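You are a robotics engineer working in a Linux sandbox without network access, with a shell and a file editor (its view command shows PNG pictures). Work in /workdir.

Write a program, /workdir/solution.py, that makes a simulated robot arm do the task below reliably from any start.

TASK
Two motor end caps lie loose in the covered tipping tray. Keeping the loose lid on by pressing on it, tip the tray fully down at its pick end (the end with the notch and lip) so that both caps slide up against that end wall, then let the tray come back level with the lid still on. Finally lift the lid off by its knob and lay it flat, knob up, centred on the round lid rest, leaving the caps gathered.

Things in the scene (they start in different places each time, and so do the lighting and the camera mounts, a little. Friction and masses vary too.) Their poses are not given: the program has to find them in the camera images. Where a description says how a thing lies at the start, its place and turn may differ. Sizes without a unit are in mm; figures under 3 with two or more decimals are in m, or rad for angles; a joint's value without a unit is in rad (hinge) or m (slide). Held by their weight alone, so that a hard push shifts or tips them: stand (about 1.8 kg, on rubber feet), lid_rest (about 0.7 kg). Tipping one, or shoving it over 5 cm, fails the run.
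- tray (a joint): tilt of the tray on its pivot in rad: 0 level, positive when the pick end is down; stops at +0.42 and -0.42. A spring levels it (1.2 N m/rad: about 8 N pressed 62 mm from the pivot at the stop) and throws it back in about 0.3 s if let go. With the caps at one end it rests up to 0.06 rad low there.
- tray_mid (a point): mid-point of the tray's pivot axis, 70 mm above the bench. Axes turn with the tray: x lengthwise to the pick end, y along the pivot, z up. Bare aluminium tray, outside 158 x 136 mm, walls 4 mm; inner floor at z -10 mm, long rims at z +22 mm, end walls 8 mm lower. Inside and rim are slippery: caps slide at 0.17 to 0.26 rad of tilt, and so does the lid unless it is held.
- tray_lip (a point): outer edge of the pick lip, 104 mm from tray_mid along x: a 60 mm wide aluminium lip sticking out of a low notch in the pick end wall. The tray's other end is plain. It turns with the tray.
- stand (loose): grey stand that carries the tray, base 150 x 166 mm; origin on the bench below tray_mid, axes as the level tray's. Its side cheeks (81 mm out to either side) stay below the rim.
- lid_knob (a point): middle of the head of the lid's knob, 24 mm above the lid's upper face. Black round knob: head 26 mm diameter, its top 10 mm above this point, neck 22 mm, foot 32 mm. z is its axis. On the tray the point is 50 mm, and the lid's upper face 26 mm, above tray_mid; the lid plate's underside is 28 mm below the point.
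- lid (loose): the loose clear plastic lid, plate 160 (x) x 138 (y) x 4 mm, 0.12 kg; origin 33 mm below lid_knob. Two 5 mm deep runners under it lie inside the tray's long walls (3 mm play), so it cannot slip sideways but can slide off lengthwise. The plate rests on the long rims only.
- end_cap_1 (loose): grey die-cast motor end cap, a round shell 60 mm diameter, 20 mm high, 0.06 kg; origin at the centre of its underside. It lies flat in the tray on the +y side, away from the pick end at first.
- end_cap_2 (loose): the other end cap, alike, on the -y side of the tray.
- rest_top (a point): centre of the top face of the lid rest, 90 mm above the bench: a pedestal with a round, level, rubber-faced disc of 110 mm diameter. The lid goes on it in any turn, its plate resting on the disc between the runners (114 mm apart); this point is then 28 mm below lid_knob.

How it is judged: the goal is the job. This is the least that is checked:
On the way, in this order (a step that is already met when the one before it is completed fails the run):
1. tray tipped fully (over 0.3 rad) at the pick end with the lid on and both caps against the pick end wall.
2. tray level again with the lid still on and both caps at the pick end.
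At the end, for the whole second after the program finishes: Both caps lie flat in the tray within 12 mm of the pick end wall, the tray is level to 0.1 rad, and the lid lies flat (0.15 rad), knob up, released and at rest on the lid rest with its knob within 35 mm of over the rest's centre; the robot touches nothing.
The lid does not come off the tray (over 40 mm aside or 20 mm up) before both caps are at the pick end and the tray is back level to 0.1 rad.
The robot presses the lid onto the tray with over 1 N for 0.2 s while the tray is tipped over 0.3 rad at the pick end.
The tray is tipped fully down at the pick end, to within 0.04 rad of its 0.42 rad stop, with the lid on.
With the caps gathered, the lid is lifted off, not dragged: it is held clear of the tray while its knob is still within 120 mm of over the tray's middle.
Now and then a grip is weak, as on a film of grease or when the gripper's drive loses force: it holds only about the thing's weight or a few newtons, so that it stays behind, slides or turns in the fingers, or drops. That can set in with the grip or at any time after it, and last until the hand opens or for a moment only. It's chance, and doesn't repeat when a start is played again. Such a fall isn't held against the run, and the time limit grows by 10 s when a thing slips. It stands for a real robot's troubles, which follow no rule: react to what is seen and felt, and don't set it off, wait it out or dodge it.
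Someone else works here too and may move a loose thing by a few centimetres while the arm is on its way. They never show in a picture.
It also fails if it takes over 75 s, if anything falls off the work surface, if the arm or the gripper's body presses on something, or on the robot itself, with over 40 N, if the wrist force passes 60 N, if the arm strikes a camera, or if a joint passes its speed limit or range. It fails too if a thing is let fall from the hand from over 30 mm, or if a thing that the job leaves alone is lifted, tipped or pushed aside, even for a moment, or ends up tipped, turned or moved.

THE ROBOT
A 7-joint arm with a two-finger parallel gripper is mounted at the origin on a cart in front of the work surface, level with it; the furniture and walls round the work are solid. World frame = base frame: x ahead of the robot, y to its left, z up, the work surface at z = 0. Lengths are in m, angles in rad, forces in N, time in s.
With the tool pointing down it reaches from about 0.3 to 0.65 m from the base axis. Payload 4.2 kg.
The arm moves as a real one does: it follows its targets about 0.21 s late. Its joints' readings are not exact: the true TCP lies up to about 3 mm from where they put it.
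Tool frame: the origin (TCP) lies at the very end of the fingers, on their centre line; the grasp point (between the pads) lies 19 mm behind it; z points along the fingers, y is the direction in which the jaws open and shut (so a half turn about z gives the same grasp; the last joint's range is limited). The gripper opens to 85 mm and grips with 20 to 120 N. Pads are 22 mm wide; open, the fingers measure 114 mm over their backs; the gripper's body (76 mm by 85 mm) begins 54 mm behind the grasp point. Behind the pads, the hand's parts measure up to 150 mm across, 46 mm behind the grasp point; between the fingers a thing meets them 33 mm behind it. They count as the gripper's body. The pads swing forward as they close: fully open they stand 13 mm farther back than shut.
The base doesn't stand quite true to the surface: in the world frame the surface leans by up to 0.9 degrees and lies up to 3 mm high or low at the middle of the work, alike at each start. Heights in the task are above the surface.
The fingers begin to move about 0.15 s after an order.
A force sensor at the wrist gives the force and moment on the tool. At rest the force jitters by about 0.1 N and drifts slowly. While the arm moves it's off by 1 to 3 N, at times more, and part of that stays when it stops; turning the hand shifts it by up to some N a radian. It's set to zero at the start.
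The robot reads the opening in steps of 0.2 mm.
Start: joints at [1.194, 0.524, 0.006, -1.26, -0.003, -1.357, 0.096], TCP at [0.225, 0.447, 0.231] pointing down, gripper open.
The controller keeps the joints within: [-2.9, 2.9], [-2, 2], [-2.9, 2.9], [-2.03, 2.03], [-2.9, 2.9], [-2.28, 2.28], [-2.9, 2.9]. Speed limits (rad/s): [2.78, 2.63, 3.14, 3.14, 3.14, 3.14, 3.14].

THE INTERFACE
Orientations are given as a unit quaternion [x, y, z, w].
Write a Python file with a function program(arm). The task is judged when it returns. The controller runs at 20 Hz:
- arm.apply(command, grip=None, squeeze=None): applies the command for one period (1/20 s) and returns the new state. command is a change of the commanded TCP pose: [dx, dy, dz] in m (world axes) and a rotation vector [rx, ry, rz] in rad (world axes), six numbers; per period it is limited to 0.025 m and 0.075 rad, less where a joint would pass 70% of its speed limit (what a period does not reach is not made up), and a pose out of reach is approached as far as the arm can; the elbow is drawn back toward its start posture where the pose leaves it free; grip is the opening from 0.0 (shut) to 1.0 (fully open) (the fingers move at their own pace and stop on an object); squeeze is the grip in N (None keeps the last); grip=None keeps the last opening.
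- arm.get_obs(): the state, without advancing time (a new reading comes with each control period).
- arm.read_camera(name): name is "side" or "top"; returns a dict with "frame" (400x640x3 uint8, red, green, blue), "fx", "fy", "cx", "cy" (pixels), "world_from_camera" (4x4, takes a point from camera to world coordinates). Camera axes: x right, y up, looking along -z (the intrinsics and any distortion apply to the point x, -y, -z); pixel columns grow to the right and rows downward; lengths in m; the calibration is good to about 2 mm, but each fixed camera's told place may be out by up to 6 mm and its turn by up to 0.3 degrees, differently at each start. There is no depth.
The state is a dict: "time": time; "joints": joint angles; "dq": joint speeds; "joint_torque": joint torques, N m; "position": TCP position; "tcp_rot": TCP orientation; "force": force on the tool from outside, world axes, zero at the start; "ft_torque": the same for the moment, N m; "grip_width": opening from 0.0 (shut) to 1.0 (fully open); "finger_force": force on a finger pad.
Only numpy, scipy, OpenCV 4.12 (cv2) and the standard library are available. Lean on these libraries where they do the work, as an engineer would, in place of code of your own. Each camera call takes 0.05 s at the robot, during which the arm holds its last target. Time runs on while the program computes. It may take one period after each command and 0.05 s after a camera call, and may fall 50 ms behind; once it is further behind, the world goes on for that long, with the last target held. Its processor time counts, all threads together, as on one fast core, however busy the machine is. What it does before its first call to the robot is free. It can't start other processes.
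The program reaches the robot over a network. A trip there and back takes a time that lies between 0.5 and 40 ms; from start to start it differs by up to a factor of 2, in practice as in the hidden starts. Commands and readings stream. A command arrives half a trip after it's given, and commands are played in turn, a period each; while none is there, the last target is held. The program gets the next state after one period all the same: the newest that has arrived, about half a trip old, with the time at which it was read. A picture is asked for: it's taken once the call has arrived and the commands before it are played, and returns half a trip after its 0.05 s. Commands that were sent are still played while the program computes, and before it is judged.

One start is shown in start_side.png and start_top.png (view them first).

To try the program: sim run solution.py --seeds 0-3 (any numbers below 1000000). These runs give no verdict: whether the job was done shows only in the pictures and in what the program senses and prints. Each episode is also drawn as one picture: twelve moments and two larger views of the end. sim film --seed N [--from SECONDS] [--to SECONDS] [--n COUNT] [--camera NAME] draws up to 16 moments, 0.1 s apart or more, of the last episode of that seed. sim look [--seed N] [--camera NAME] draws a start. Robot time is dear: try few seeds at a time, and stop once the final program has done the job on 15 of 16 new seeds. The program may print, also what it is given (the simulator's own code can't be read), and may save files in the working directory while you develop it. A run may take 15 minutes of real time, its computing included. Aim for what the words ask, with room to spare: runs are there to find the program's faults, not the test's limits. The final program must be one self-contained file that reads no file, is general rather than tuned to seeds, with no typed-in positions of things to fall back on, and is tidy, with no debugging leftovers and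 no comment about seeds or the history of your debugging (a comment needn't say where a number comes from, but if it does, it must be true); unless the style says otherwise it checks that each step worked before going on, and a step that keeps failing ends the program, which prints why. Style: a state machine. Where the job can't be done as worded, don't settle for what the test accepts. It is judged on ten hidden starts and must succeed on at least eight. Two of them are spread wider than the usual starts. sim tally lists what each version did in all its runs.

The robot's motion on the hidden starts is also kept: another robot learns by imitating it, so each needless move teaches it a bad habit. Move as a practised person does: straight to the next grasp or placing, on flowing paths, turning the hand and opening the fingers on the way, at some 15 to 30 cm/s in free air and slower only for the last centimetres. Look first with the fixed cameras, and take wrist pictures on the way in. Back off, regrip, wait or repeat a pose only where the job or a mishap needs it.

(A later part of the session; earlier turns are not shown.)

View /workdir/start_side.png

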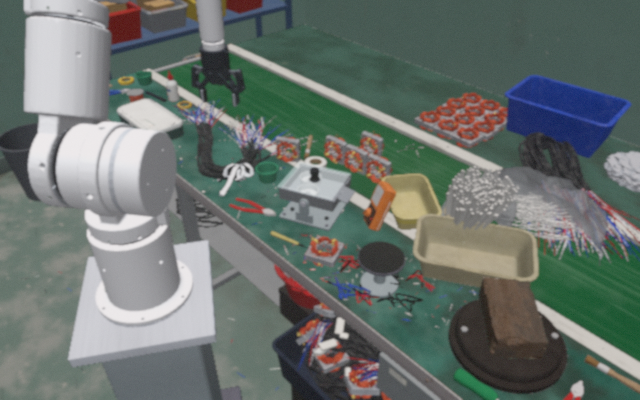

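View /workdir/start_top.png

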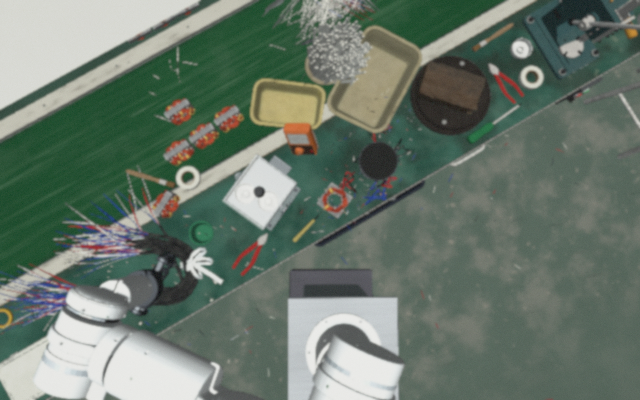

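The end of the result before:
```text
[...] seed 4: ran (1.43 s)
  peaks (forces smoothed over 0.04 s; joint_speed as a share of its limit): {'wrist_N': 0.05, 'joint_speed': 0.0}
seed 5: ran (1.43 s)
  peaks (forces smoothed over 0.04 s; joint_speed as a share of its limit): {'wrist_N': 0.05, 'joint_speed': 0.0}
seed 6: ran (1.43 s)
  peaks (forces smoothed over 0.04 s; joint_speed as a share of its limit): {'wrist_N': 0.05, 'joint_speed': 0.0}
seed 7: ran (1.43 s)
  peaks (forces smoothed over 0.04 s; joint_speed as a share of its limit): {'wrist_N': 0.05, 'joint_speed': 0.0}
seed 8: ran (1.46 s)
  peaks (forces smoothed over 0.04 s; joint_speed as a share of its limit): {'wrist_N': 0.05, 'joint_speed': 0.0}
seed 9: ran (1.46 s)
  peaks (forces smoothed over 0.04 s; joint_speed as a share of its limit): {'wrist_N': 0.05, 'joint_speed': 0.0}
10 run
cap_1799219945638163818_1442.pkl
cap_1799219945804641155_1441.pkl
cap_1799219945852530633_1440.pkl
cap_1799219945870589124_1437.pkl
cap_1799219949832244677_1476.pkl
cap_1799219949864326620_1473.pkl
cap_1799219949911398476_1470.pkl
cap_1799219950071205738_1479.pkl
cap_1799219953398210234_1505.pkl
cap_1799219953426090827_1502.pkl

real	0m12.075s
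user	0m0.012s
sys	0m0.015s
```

```bash
cd /workdir; cat > dev/v1.py <<'E'
import pickle,glob,cv2,numpy as np
D=[pickle.load(open(f,'rb')) for f in sorted(glob.glob('data/cap*'))]
def proj(c,P):
    T=c['world_from_camera'];q=(P-T[:3,3])@T[:3,:3]
    return np.stack([c['cx']+c['fx']*q[...,0]/-q[...,2],c['cy']+c['fy']*q[...,1]/q[...,2]],-1)
for cam in('top','side'):
    o=[]
    for d in D:
        c=d[cam];u=proj(c,np.array([.45,.2,.09])).astype(int)
        o.append(cv2.resize(c['frame'][u[1]-60:u[1]+60,u[0]-65:u[0]+65,::-1],None,fx=3,fy=3,interpolation=cv2.INTER_CUBIC))
        print(cam,c.keys() if d is D[0] else '',np.round([c['fx'],c['cx'],c['cy'],*c['world_from_camera'][:3,3]],3))
    cv2.imwrite(f'/tmp/{cam}.png',np.vstack([np.hstack(o[:5]),np.hstack(o[5:])]))
cv2.imwrite('/tmp/a.png',np.vstack([cv2.imread('/tmp/top.png'),cv2.imread('/tmp/side.png')]))
E
python3 dev/v1.py
```

View /tmp/a.png

```text
top dict_keys(['frame', 'fx', 'fy', 'cx', 'cy', 'world_from_camera']) [4.83316e+02 3.17792e+02 1.93299e+02 3.44000e-01 9.80000e-02 1.43000e+00]
top  [4.83316e+02 3.17792e+02 1.93299e+02 3.59000e-01 9.80000e-02 1.42500e+00]
top  [4.83316e+02 3.17792e+02 1.93299e+02 3.57000e-01 1.05000e-01 1.40200e+00]
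top  [4.83316e+02 3.17792e+02 1.93299e+02 3.58000e-01 1.16000e-01 1.40600e+00]
top  [4.83316e+02 3.17792e+02 1.93299e+02 3.40000e-01 8.60000e-02 1.42700e+00]
top  [4.83316e+02 3.17792e+02 1.93299e+02 3.33000e-01 1.04000e-01 1.42900e+00]
top  [4.83316e+02 3.17792e+02 1.93299e+02 3.59000e-01 1.05000e-01 1.39800e+00]
top  [4.83316e+02 3.17792e+02 1.93299e+02 3.58000e-01 1.16000e-01 1.39700e+00]
top  [4.83316e+02 3.17792e+02 1.93299e+02 3.29000e-01 9.90000e-02 1.42800e+00]
top  [4.83316e+02 3.17792e+02 1.93299e+02 3.33000e-01 1.11000e-01 1.42000e+00]
side dict_keys(['frame', 'fx', 'fy', 'cx', 'cy', 'world_from_camera']) [ 5.20776e+02  3.26765e+02  2.08510e+02  2.15000e-01 -9.25000e-01
  9.19000e-01]
side  [ 5.20776e+02  3.26765e+02  2.08510e+02  1.92000e-01 -9.28000e-01
  9.15000e-01]
side  [ 5.20776e+02  3.26765e+02  2.08510e+02  2.10000e-01 -9.20000e-01
  9.24000e-01]
side  [ 5.20776e+02  3.26765e+02  2.08510e+02  1.93000e-01 -9.25000e-01
  9.00000e-01]
side  [ 5.20776e+02  3.26765e+02  2.08510e+02  1.95000e-01 -9.31000e-01
  9.26000e-01]
side  [ 5.20776e+02  3.26765e+02  2.08510e+02  2.22000e-01 -9.30000e-01
  9.09000e-01]
side  [ 5.20776e+02  3.26765e+02  2.08510e+02  2.00000e-01 -9.19000e-01
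  9.25000e-01]
side  [ 5.20776e+02  3.26765e+02  2.08510e+02  1.94000e-01 -9.45000e-01
  8.94000e-01]
side  [ 5.20776e+02  3.26765e+02  2.08510e+02  2.10000e-01 -9.45000e-01
  9.09000e-01]
side  [ 5.20776e+02  3.26765e+02  2.08510e+02  2.20000e-01 -9.16000e-01
  9.17000e-01]
```

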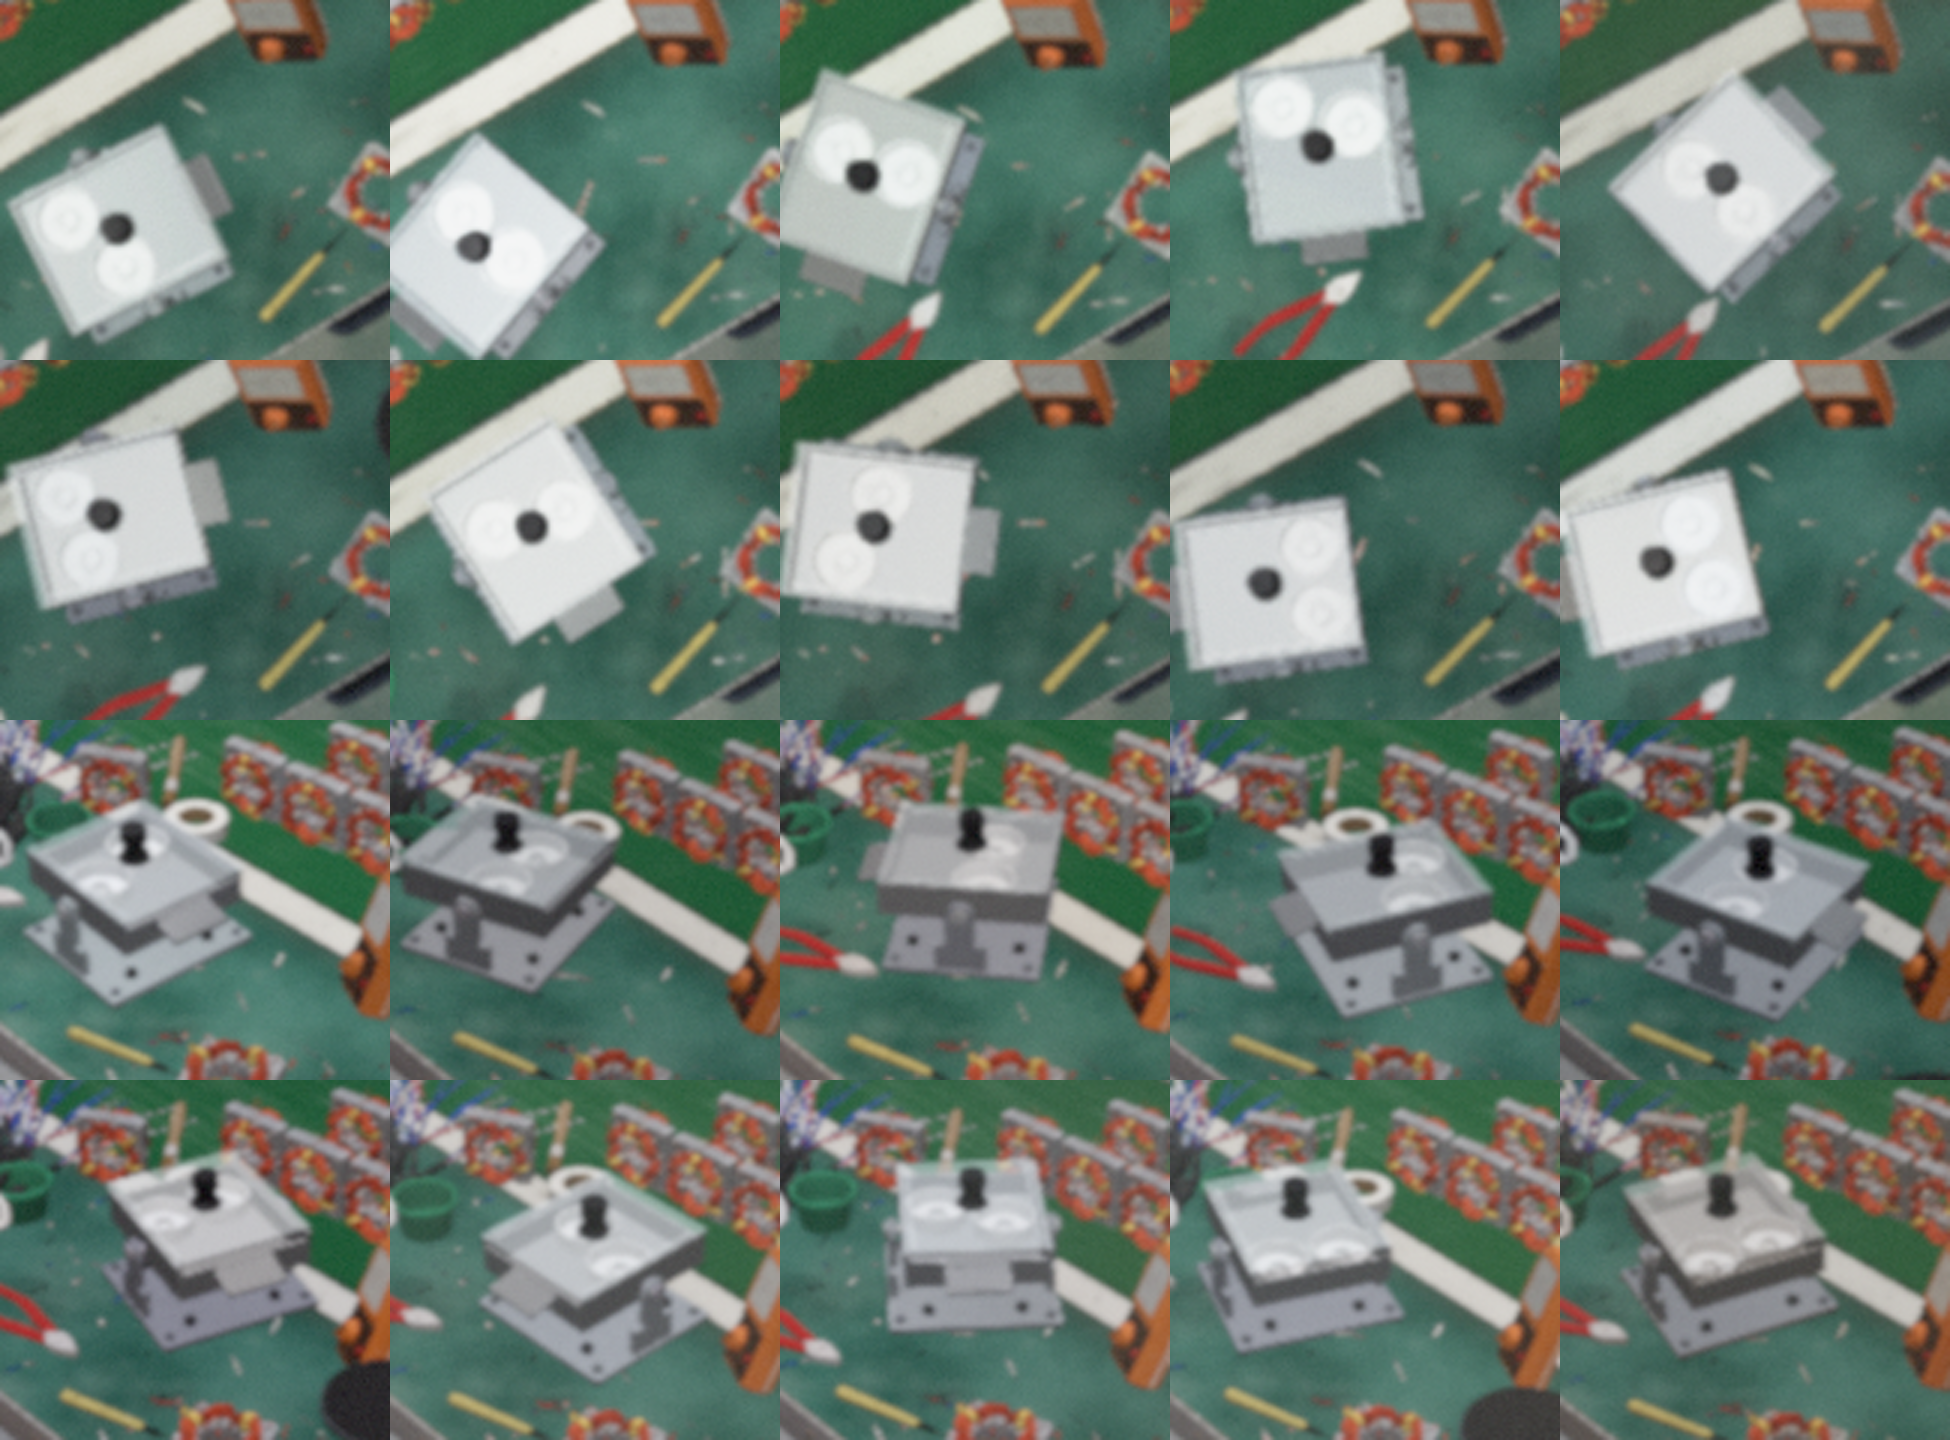

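```bash
cd /workdir; cat > dev/per.py <<'E'
import cv2, numpy as np
from scipy.optimize import minimize
cv2.setNumThreads(1)
class View:
    def __init__(s, shot):
        s.rgb=shot['frame']; s.grey=cv2.cvtColor(s.rgb,cv2.COLOR_RGB2GRAY).astype(np.float32)
        T=np.asarray(shot['world_from_camera']); s.eye=T[:3,3]
        K=np.array([[shot['fx'],0,shot['cx']],[0,shot['fy'],shot['cy']],[0,0,1]])
        s.M=K@np.diag([1,-1,-1])@T[:3,:3].T
    def pixel(s,P):
        q=(np.asarray(P)-s.eye)@s.M.T
        return q[...,:2]/q[...,2:]
    def ray(s,u):
        d=np.linalg.solve(s.M,[u[0],u[1],1.]); return d/np.linalg.norm(d)
    def at_height(s,u,z):
        d=s.ray(u); return s.eye+d*(z-s.eye[2])/d[2]
    def sample(s,P,img=None):
        u=s.pixel(P).astype(np.float32)
        return cv2.remap(s.grey if img is None else img,u.reshape(-1,u.shape[-2],2),None,cv2.INTER_LINEAR,borderMode=cv2.BORDER_REPLICATE).reshape(u.shape[:-1]+(() if img is None else img.shape[2:]))
A=np.linspace(0,2*np.pi,24,endpoint=False); RING=np.c_[np.cos(A),np.sin(A),0*A]
def cyl(r,z0,z1): return np.vstack([RING*r+[0,0,z0],RING*r+[0,0,z1]])
KNOB=[cyl(.016,-.024,-.020),cyl(.011,-.02,0),cyl(.013,-.008,.009)]
REST=[cyl(.055,-.005,0)]
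def silhouette(v,parts,P,margin):
    us=[v.pixel(p+P) for p in parts]; al=np.vstack(us)
    lo=np.floor(al.min(0))-margin; n=(np.ceil(al.max(0))+margin-lo+1).astype(int)
    m=np.zeros((n[1]*8,n[0]*8),np.uint8)
    for u in us: cv2.fillConvexPoly(m,cv2.convexHull(np.round((u-lo+.5)*8-.5).astype(np.int32)),255)
    m=cv2.resize(m,tuple(n),interpolation=cv2.INTER_AREA).astype(np.float32)/255
    return cv2.GaussianBlur(m,(0,0),.9), v.pixel(P)-lo
def match(v,parts,P,rad,margin=3,cap=130):
    t,o=silhouette(v,parts,P,margin)
    lo=np.maximum(np.round(v.pixel(P)-o-rad),0).astype(int)
    im=np.minimum(v.grey[lo[1]:lo[1]+t.shape[0]+2*rad,lo[0]:lo[0]+t.shape[1]+2*rad],cap)
    r=cv2.matchTemplate(im,1-t,cv2.TM_CCOEFF_NORMED)
    _,sc,_,(x,y)=cv2.minMaxLoc(r[1:-1,1:-1]); x+=1;y+=1
    f=lambda a,b,c:.5*(a-c)/(a-2*b+c)
    return lo+o+[x+f(*r[y,x-1:x+2]),y+f(*r[y-1:y+2,x])],sc,r
E
cat > dev/t1.py <<'E'
import sys;sys.path.insert(0,'dev')
from per import *
import pickle,glob,time
np.set_printoptions(precision=1,suppress=True)
D=[pickle.load(open(f,'rb')) for f in sorted(glob.glob('data/cap*'))]
o=[]
for d in D:
    t,s=View(d['top']),View(d['side']);row=[]
    for parts,z,P,cap in((KNOB,.12,[.45,.25],150),(REST,.09,[.5,-.15],80)):
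        u,sc,r=match(t,parts,np.r_[P,z],70,cap=cap);p=t.at_height(u,z)
        u,sc,_=match(t,parts,p,4,cap=cap);p=t.at_height(u,z)
        w,sc2,_=match(s,parts,p,12,cap=min(cap,110));q=s.at_height(w,z)
        print(p*1e3,(q-p)[:2]*1e3,round(sc,2),round(sc2,2),end=' | ')
        if parts is KNOB:
          for v,uu in((t,u),(s,w)): row.append(cv2.getRectSubPix(v.grey,(30,30),tuple(map(float,uu))))
    o.append(np.vstack(row));print()
m=np.mean(o,0)
cv2.imwrite('/tmp/a.png',cv2.resize(np.hstack(o+[m]),None,fx=6,fy=6,interpolation=cv2.INTER_CUBIC))
E
python3 dev/t1.py
```

View /tmp/a.png

```text
[408.7 272.5 120. ] [-3.5  3.9] 0.88 0.77 | [ 559.9 -173.4   90. ] [-1.5 10.3] 0.95 0.9 | 
[390.8 302.9 120. ] [  1.7 -11.5] 0.83 0.8 | [ 572.7 -179.1   90. ] [-0.2  1.9] 0.92 0.89 | 
[456.9 301.5 120. ] [  5.6 -18.3] 0.88 0.76 | [ 540.7 -136.    90. ] [  5.6 -10.7] 0.9 0.92 | 
[482.2 243.8 120. ] [-8.3 -5.7] 0.9 0.81 | [ 549.6 -165.8   90. ] [-6.9  3.1] 0.92 0.88 | 
[452.3 233.1 120. ] [7.8 7.2] 0.87 0.84 | [ 516.5 -111.4   90. ] [4.6 4.7] 0.92 0.91 | 
[477.2 283.4 120. ] [-3.7 -0.4] 0.9 0.77 | [559.7 -22.4  90. ] [-2.1 -1.6] 0.93 0.92 | 
[464.  249.7 120. ] [  0.4 -11.9] 0.85 0.8 | [ 511.2 -134.6   90. ] [  2.5 -10.5] 0.86 0.93 | 
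[464.7 289.6 120. ] [-2.8 -0.4] 0.88 0.79 | [ 554.1 -132.    90. ] [-4.9  3.7] 0.92 0.92 | 
[410.3 292.7 120. ] [-13.2  -5.4] 0.9 0.8 | [542.6 -44.3  90. ] [-13.5  -5. ] 0.94 0.91 | 
[433.  290.1 120. ] [ 0.8 -6.3] 0.87 0.84 | [ 532.3 -156.5   90. ] [-1.8 -0.8] 0.9 0.92 | 
[ WARN:0@0.331] global loadsave.cpp:1063 imwrite_ Unsupported depth image for selected encoder is fallbacked to CV_8U.
```

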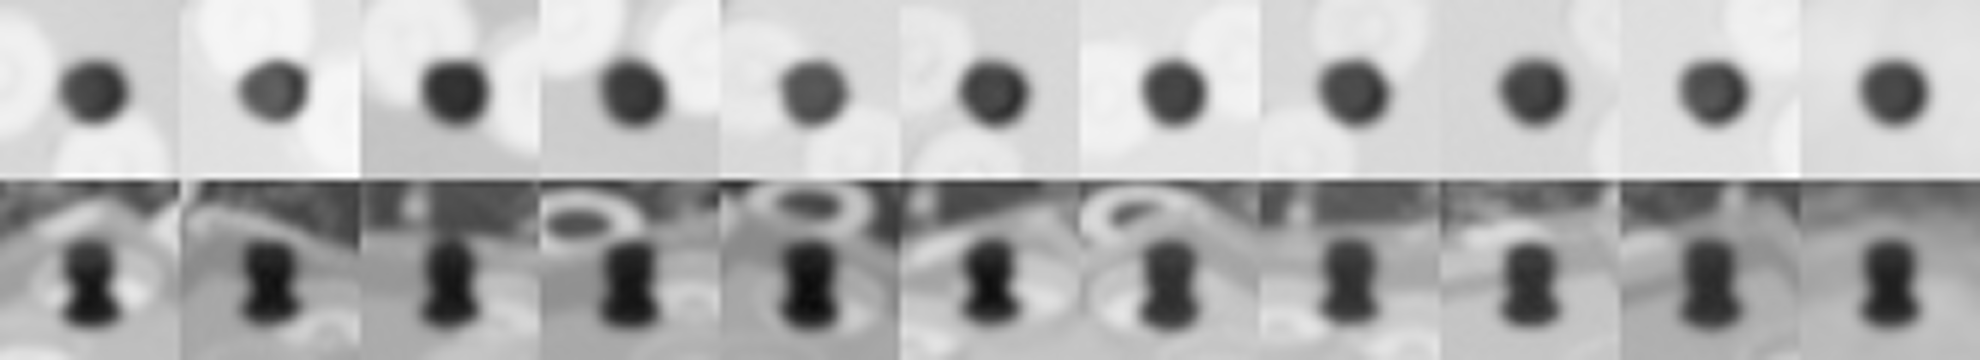

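```bash
cd /workdir; cat >> dev/per.py <<'E'
def rz(a): c,s=np.cos(a),np.sin(a); return np.array([[c,-s,0],[s,c,0],[0,0,1]])
def outline():
    P=[];N=[]
    for s in(-1,1):
        for x in np.linspace(-.07,.07,15): P.append([x,s*.068,0]);N.append([0,s,0])
        for y in np.linspace(-.06,.06,13): P.append([s*.079,y,0]);N.append([s,0,0])
    return np.array(P),np.array(N,float)
EP,EN=outline()
def tray_yaw(v,knob):
    c=knob-[0,0,.026]; ys=np.radians(np.arange(0,180,1.))
    R=np.array([rz(a) for a in ys])
    f=lambda P:v.sample(c+np.einsum('aij,pj->api',R,P))
    sc=np.clip(f(EP-.004*EN)-f(EP+.004*EN),0,60).mean(1)
    a=ys[sc.argmax()]
    return a,sc
E
cat > dev/t2.py <<'E'
import sys;sys.path.insert(0,'dev')
from per import *
import pickle,glob,time
np.set_printoptions(precision=1,suppress=True)
D=[pickle.load(open(f,'rb')) for f in sorted(glob.glob('data/cap*'))]
o=[];o2=[]
for d in D:
    t,s=View(d['top']),View(d['side']);z=.12
    u,sc,r=match(t,KNOB,np.r_[.45,.25,z],70,cap=150);p=t.at_height(u,z)
    a,sc=tray_yaw(t,p);i=sc.argmax();print(np.degrees(a),sc.max(),sc[(i+90)%180])
    g=np.stack(np.meshgrid(np.arange(-130,130)*1e-3,np.arange(100,-100,-1)*1e-3,[0]),-1)[:,:,0]
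    im=t.sample(p-[0,0,.026]+g@rz(a).T,t.rgb);cv2.rectangle(im,(50,31),(210,169),(255,0,0))
    im2=t.sample(p-[0,0,.055]+g@rz(a).T,t.rgb)
    for x in(26,210):cv2.rectangle(im2,(x,70),(x+24,130),(255,0,0))
    o.append(np.vstack([im,im2]))
cv2.imwrite('/tmp/a.png',cv2.resize(np.vstack([np.hstack(o[:5]),np.hstack(o[5:])])[...,::-1],None,fx=1.5,fy=1.5))
E
python3 dev/t2.py
```

View /tmp/a.png

```text
115.0 53.823345 11.940953
139.0 58.473057 9.916329
159.0 45.62636 8.198678
8.0 34.82694 12.395055
136.0 52.754536 6.4391217
103.0 48.458916 6.2693396
31.0 40.990025 16.982595
83.0 51.59223 15.818028
98.0 56.563286 13.7451
102.0 49.58264 8.027832
```

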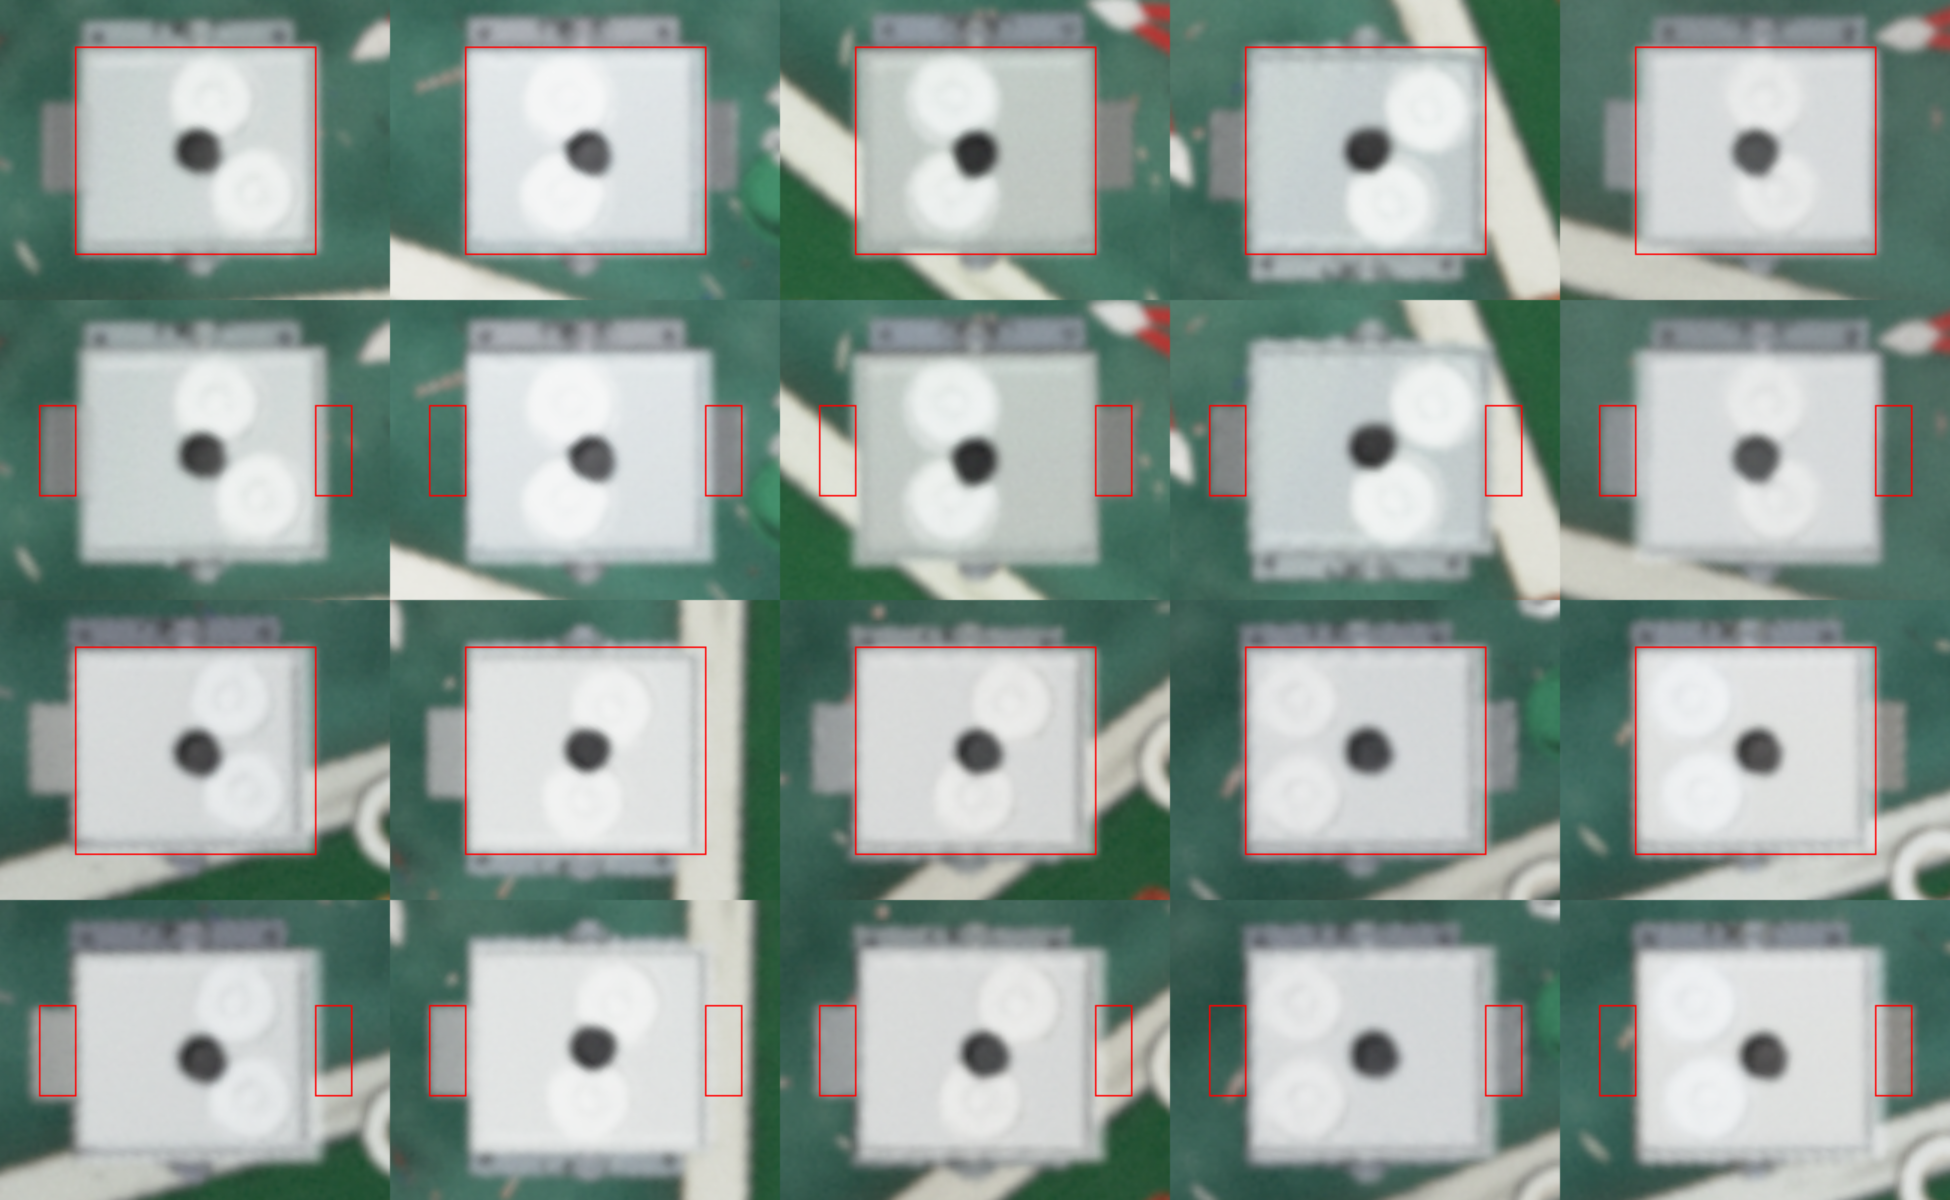

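```bash
cd /workdir; cat > dev/rec.py <<'E'
# --- development recorder
import pickle as _p, os as _os, time as _t
class Rec:
    def __init__(s,a): s.a=a; s.log=[]; s.pics=[]; s.tag=''
    def get_obs(s): return s.a.get_obs()
    def apply(s,c,grip=None,squeeze=None):
        o=s.a.apply(c,grip=grip,squeeze=squeeze); s.log.append((np.array(c),grip,o,s.tag)); return o
    def read_camera(s,n):
        d=s.a.read_camera(n); s.pics.append((n,d,s.a.get_obs(),s.tag)); return d
_prog=program
def program(arm):
    r=Rec(arm)
    try: _prog(r)
    finally:
        f=f'/workdir/data/run_{_t.time_ns()%10**13//10**6}_{_os.getpid()}.pkl'
        _p.dump((r.log,r.pics),open(f,'wb')); print(f)
E
cat > dev/e1.py <<'E'
from scipy.spatial.transform import Rotation as Rot
def program(arm):
    np.set_printoptions(precision=4,suppress=True)
    t,s=View(arm.read_camera('top')),View(arm.read_camera('side'))
    def loc(parts,z,P,cap):
        u,sc,r=match(t,parts,np.r_[P,z],70,cap=cap);p=t.at_height(u,z)
        w,sc2,_=match(s,parts,p,12,cap=min(cap,110));q=s.at_height(w,z)
        return p,p+(q-p)*[.5,.3,0]
    p,knob=loc(KNOB,.12,[.45,.25],150);_,rest=loc(REST,.09,[.5,-.15],80)
    a,_=tray_yaw(t,p)
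    g=np.array([[x,y,-.055] for x in(.09,.094,.098) for y in np.linspace(-.022,.022,8)])
    def lip(a):
        c=t.sample(p+g@rz(a).T,t.rgb).astype(float);return np.mean((np.ptp(c,axis=1)<18)&(c.mean(1)<185)&(c.mean(1)>90))
    if lip(a+np.pi)>lip(a):a+=np.pi
    o=arm.get_obs();S=dict(p=o['position'].copy(),R=Rot.from_quat(o['tcp_rot']),o=o)
    y0=np.arctan2(*S['R'].as_matrix()[1::-1,0])
    hy=a+np.pi*np.round((y0-.5-a)/np.pi)
    print(knob,rest,a,y0,hy)
    def step(p,R=None,**k):
        R=R if R is not None else S['R']
        S['o']=arm.apply(np.r_[p-S['p'],(R*S['R'].inv()).as_rotvec()],**k);S['p']=p;S['R']=R
    def move(p,T,yaw=None,**k):
        p0,R0=S['p'],S['R'];rv=np.zeros(3) if yaw is None else (Rot.from_euler('xz',[np.pi,yaw])*R0.inv()).as_rotvec()
        n=int(T*20)
        for i in range(1,n+1):
            u=i/n;u=u*u*(3-2*u);step(p0+(p-p0)*u,Rot.from_rotvec(rv*u)*R0,**k)
    def pics(tag):
        for i in range(6):step(S['p'])
        arm.tag=tag;arm.read_camera('top');arm.read_camera('side')
    mid=knob-[0,0,.05];X=rz(a)
    def arc(th,r=.055):
        return mid+X@[r*np.cos(th)+.026*np.sin(th)+.009,0,-r*np.sin(th)+.026*np.cos(th)]
    move(arc(0)+[0,0,.05],1.8,hy,grip=0.);pics('hover')
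    move(arc(0)+[0,0,.008],.6);pics('low')
    th=-.14
    while th<.62:
        th+=.015 if th<.3 else .005
        step(arc(th))
        if S['o']['force'][2]>15:break
    print('stop',th,S['o']['force']);pics('stop')
    while th>0.03: th-=.02;step(arc(th))
    pics('level')
    move(arc(0)+[0,0,.015],.4);move(S['p'],.4,grip=.6);move(knob-[0,0,.013],.8);pics('around')
    move(S['p'],1.,grip=0.,squeeze=30);pics('grip');print(S['o'])
    move(S['p']+[0,0,.05],.7);pics('lift')
    move(rest+[0,0,.07],2.,hy-.6);pics('over')
    move(rest+[0,0,.03],.6);pics('near');f0=S['o']['force'][2]
    for i in range(50):
        step(S['p']-[0,0,.0005])
        if S['o']['force'][2]-f0>3:break
    pics('down');print(S['o']['position']-rest)
    move(S['p'],.5,grip=.6);move(S['p']+[0,0,.06],.6);pics('end')
E
cat dev/per.py dev/e1.py dev/rec.py > dev/x.py; sim run dev/x.py --seeds 0-2
```

```text
seed 0: ran (21.55 s)
  peaks (forces smoothed over 0.04 s; joint_speed as a share of its limit): {'wrist_N': 54.4, 'joint_speed': 0.21}
  printed:
    [0.4778 0.2421 0.12  ] [ 0.5464 -0.1648  0.09  ] 3.2812189937493397 1.1041784010440847 0.13962634015954656
    stop 0.5050000000000003 [-5.163  -0.9067 17.3121]
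    {'time': 12.2417, 'joints': array([ 0.5598,  0.7356, -0.0052, -1.3116,  0.0025, -1.0926,  0.4116]), 'dq': array([-0.0036,  0.0006,  0.0052,  0.0007, -0.006 , -0.001 ,  0.    ]), 'joint_torque': array([-28.7391, -54.7603,  11.1079,  18.5798,  -6.6371,  -5.0816,
             0.8897]), 'position': array([0.4791, 0.2427, 0.1075]), 'tcp_rot': array([0.9974, 0.0715, 0.0011, 0.0002]), 'force': array([-4.4945,  1.077 , 33.9627]), 'ft_torque': array([ 0.1097,  1.0585, -0.0706]), 'finger_force': 30.661461940035224, 'grip_width': 0.28688524590163933}
    [ 0.0007 -0.0001  0.0197]
    /workdir/data/run_94764_1616.pkl
seed 1: ran (21.72 s)
  peaks (forces smoothed over 0.04 s; joint_speed as a share of its limit): {'wrist_N': 50.01, 'joint_speed': 0.23}
  printed:
    [0.4598 0.2956 0.12  ] [ 0.5434 -0.1392  0.09  ] 2.775073510670984 1.104175481664733 -0.36651914291880905
    stop 0.5150000000000003 [-5.8589  2.3966 16.0873]
    {'time': 12.425, 'joints': array([ 0.6485,  0.756 ,  0.0157, -1.2692, -0.0143, -1.1158,  1.0292]), 'dq': array([-0.006 , -0.0003,  0.0047,  0.0019, -0.0044,  0.0015,  0.0004]), 'joint_torque': array([-27.1025, -60.1283,  11.5141,  21.2909,  -6.2719,  -5.3376,
             0.8368]), 'position': array([0.461 , 0.2957, 0.1072]), 'tcp_rot': array([ 0.9836, -0.1805,  0.001 ,  0.0004]), 'force': array([-2.0528, -1.1956, 22.6664]), 'ft_torque': array([-0.2411,  0.4247, -0.0661]), 'finger_force': 29.911534055136144, 'grip_width': 0.28688524590163933}
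    [ 0.0006 -0.0003  0.0196]
    /workdir/data/run_96212_1618.pkl
seed 2: ran (21.12 s)
  peaks (forces smoothed over 0.04 s; joint_speed as a share of its limit): {'wrist_N': 28.71, 'joint_speed': 0.4}; upsets: ['lid_rest was moved 19 mm at 15.5 s']
  printed:
    [0.4073 0.2735 0.12  ] [ 0.5592 -0.1703  0.09  ] 5.148721293383272 1.1041700747877656 2.0071286397934784
    stop 0.5250000000000004 [ 0.2048 -3.0983 15.9357]
    {'time': 12.6083, 'joints': array([ 0.7159,  0.6448, -0.0488, -1.4915,  0.0357, -1.0073, -1.3484]), 'dq': array([ 0.0002, -0.0019, -0.0009, -0.0005,  0.0007, -0.0016,  0.001 ]), 'joint_torque': array([ 33.7723, -22.337 ,   6.4677,  30.978 ,  -6.0058,   1.6447,
             0.707 ]), 'position': array([0.4073, 0.273 , 0.1077]), 'tcp_rot': array([ 0.5377,  0.8431, -0.0004, -0.0006]), 'force': array([-5.4259, -5.4162, 16.1482]), 'ft_torque': array([-1.0424,  1.1899, -0.0337]), 'finger_force': 28.511073519475758, 'grip_width': 0.28688524590163933}
    [-0.0001  0.0002  0.0261]
    /workdir/data/run_96622_1617.pkl
seed 0 drawn, picture: /workdir/pics/film_13_0.png
seed 1 drawn, picture: /workdir/pics/film_13_1.png
seed 2 drawn, picture: /workdir/pics/film_13_2.png
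3 run
```

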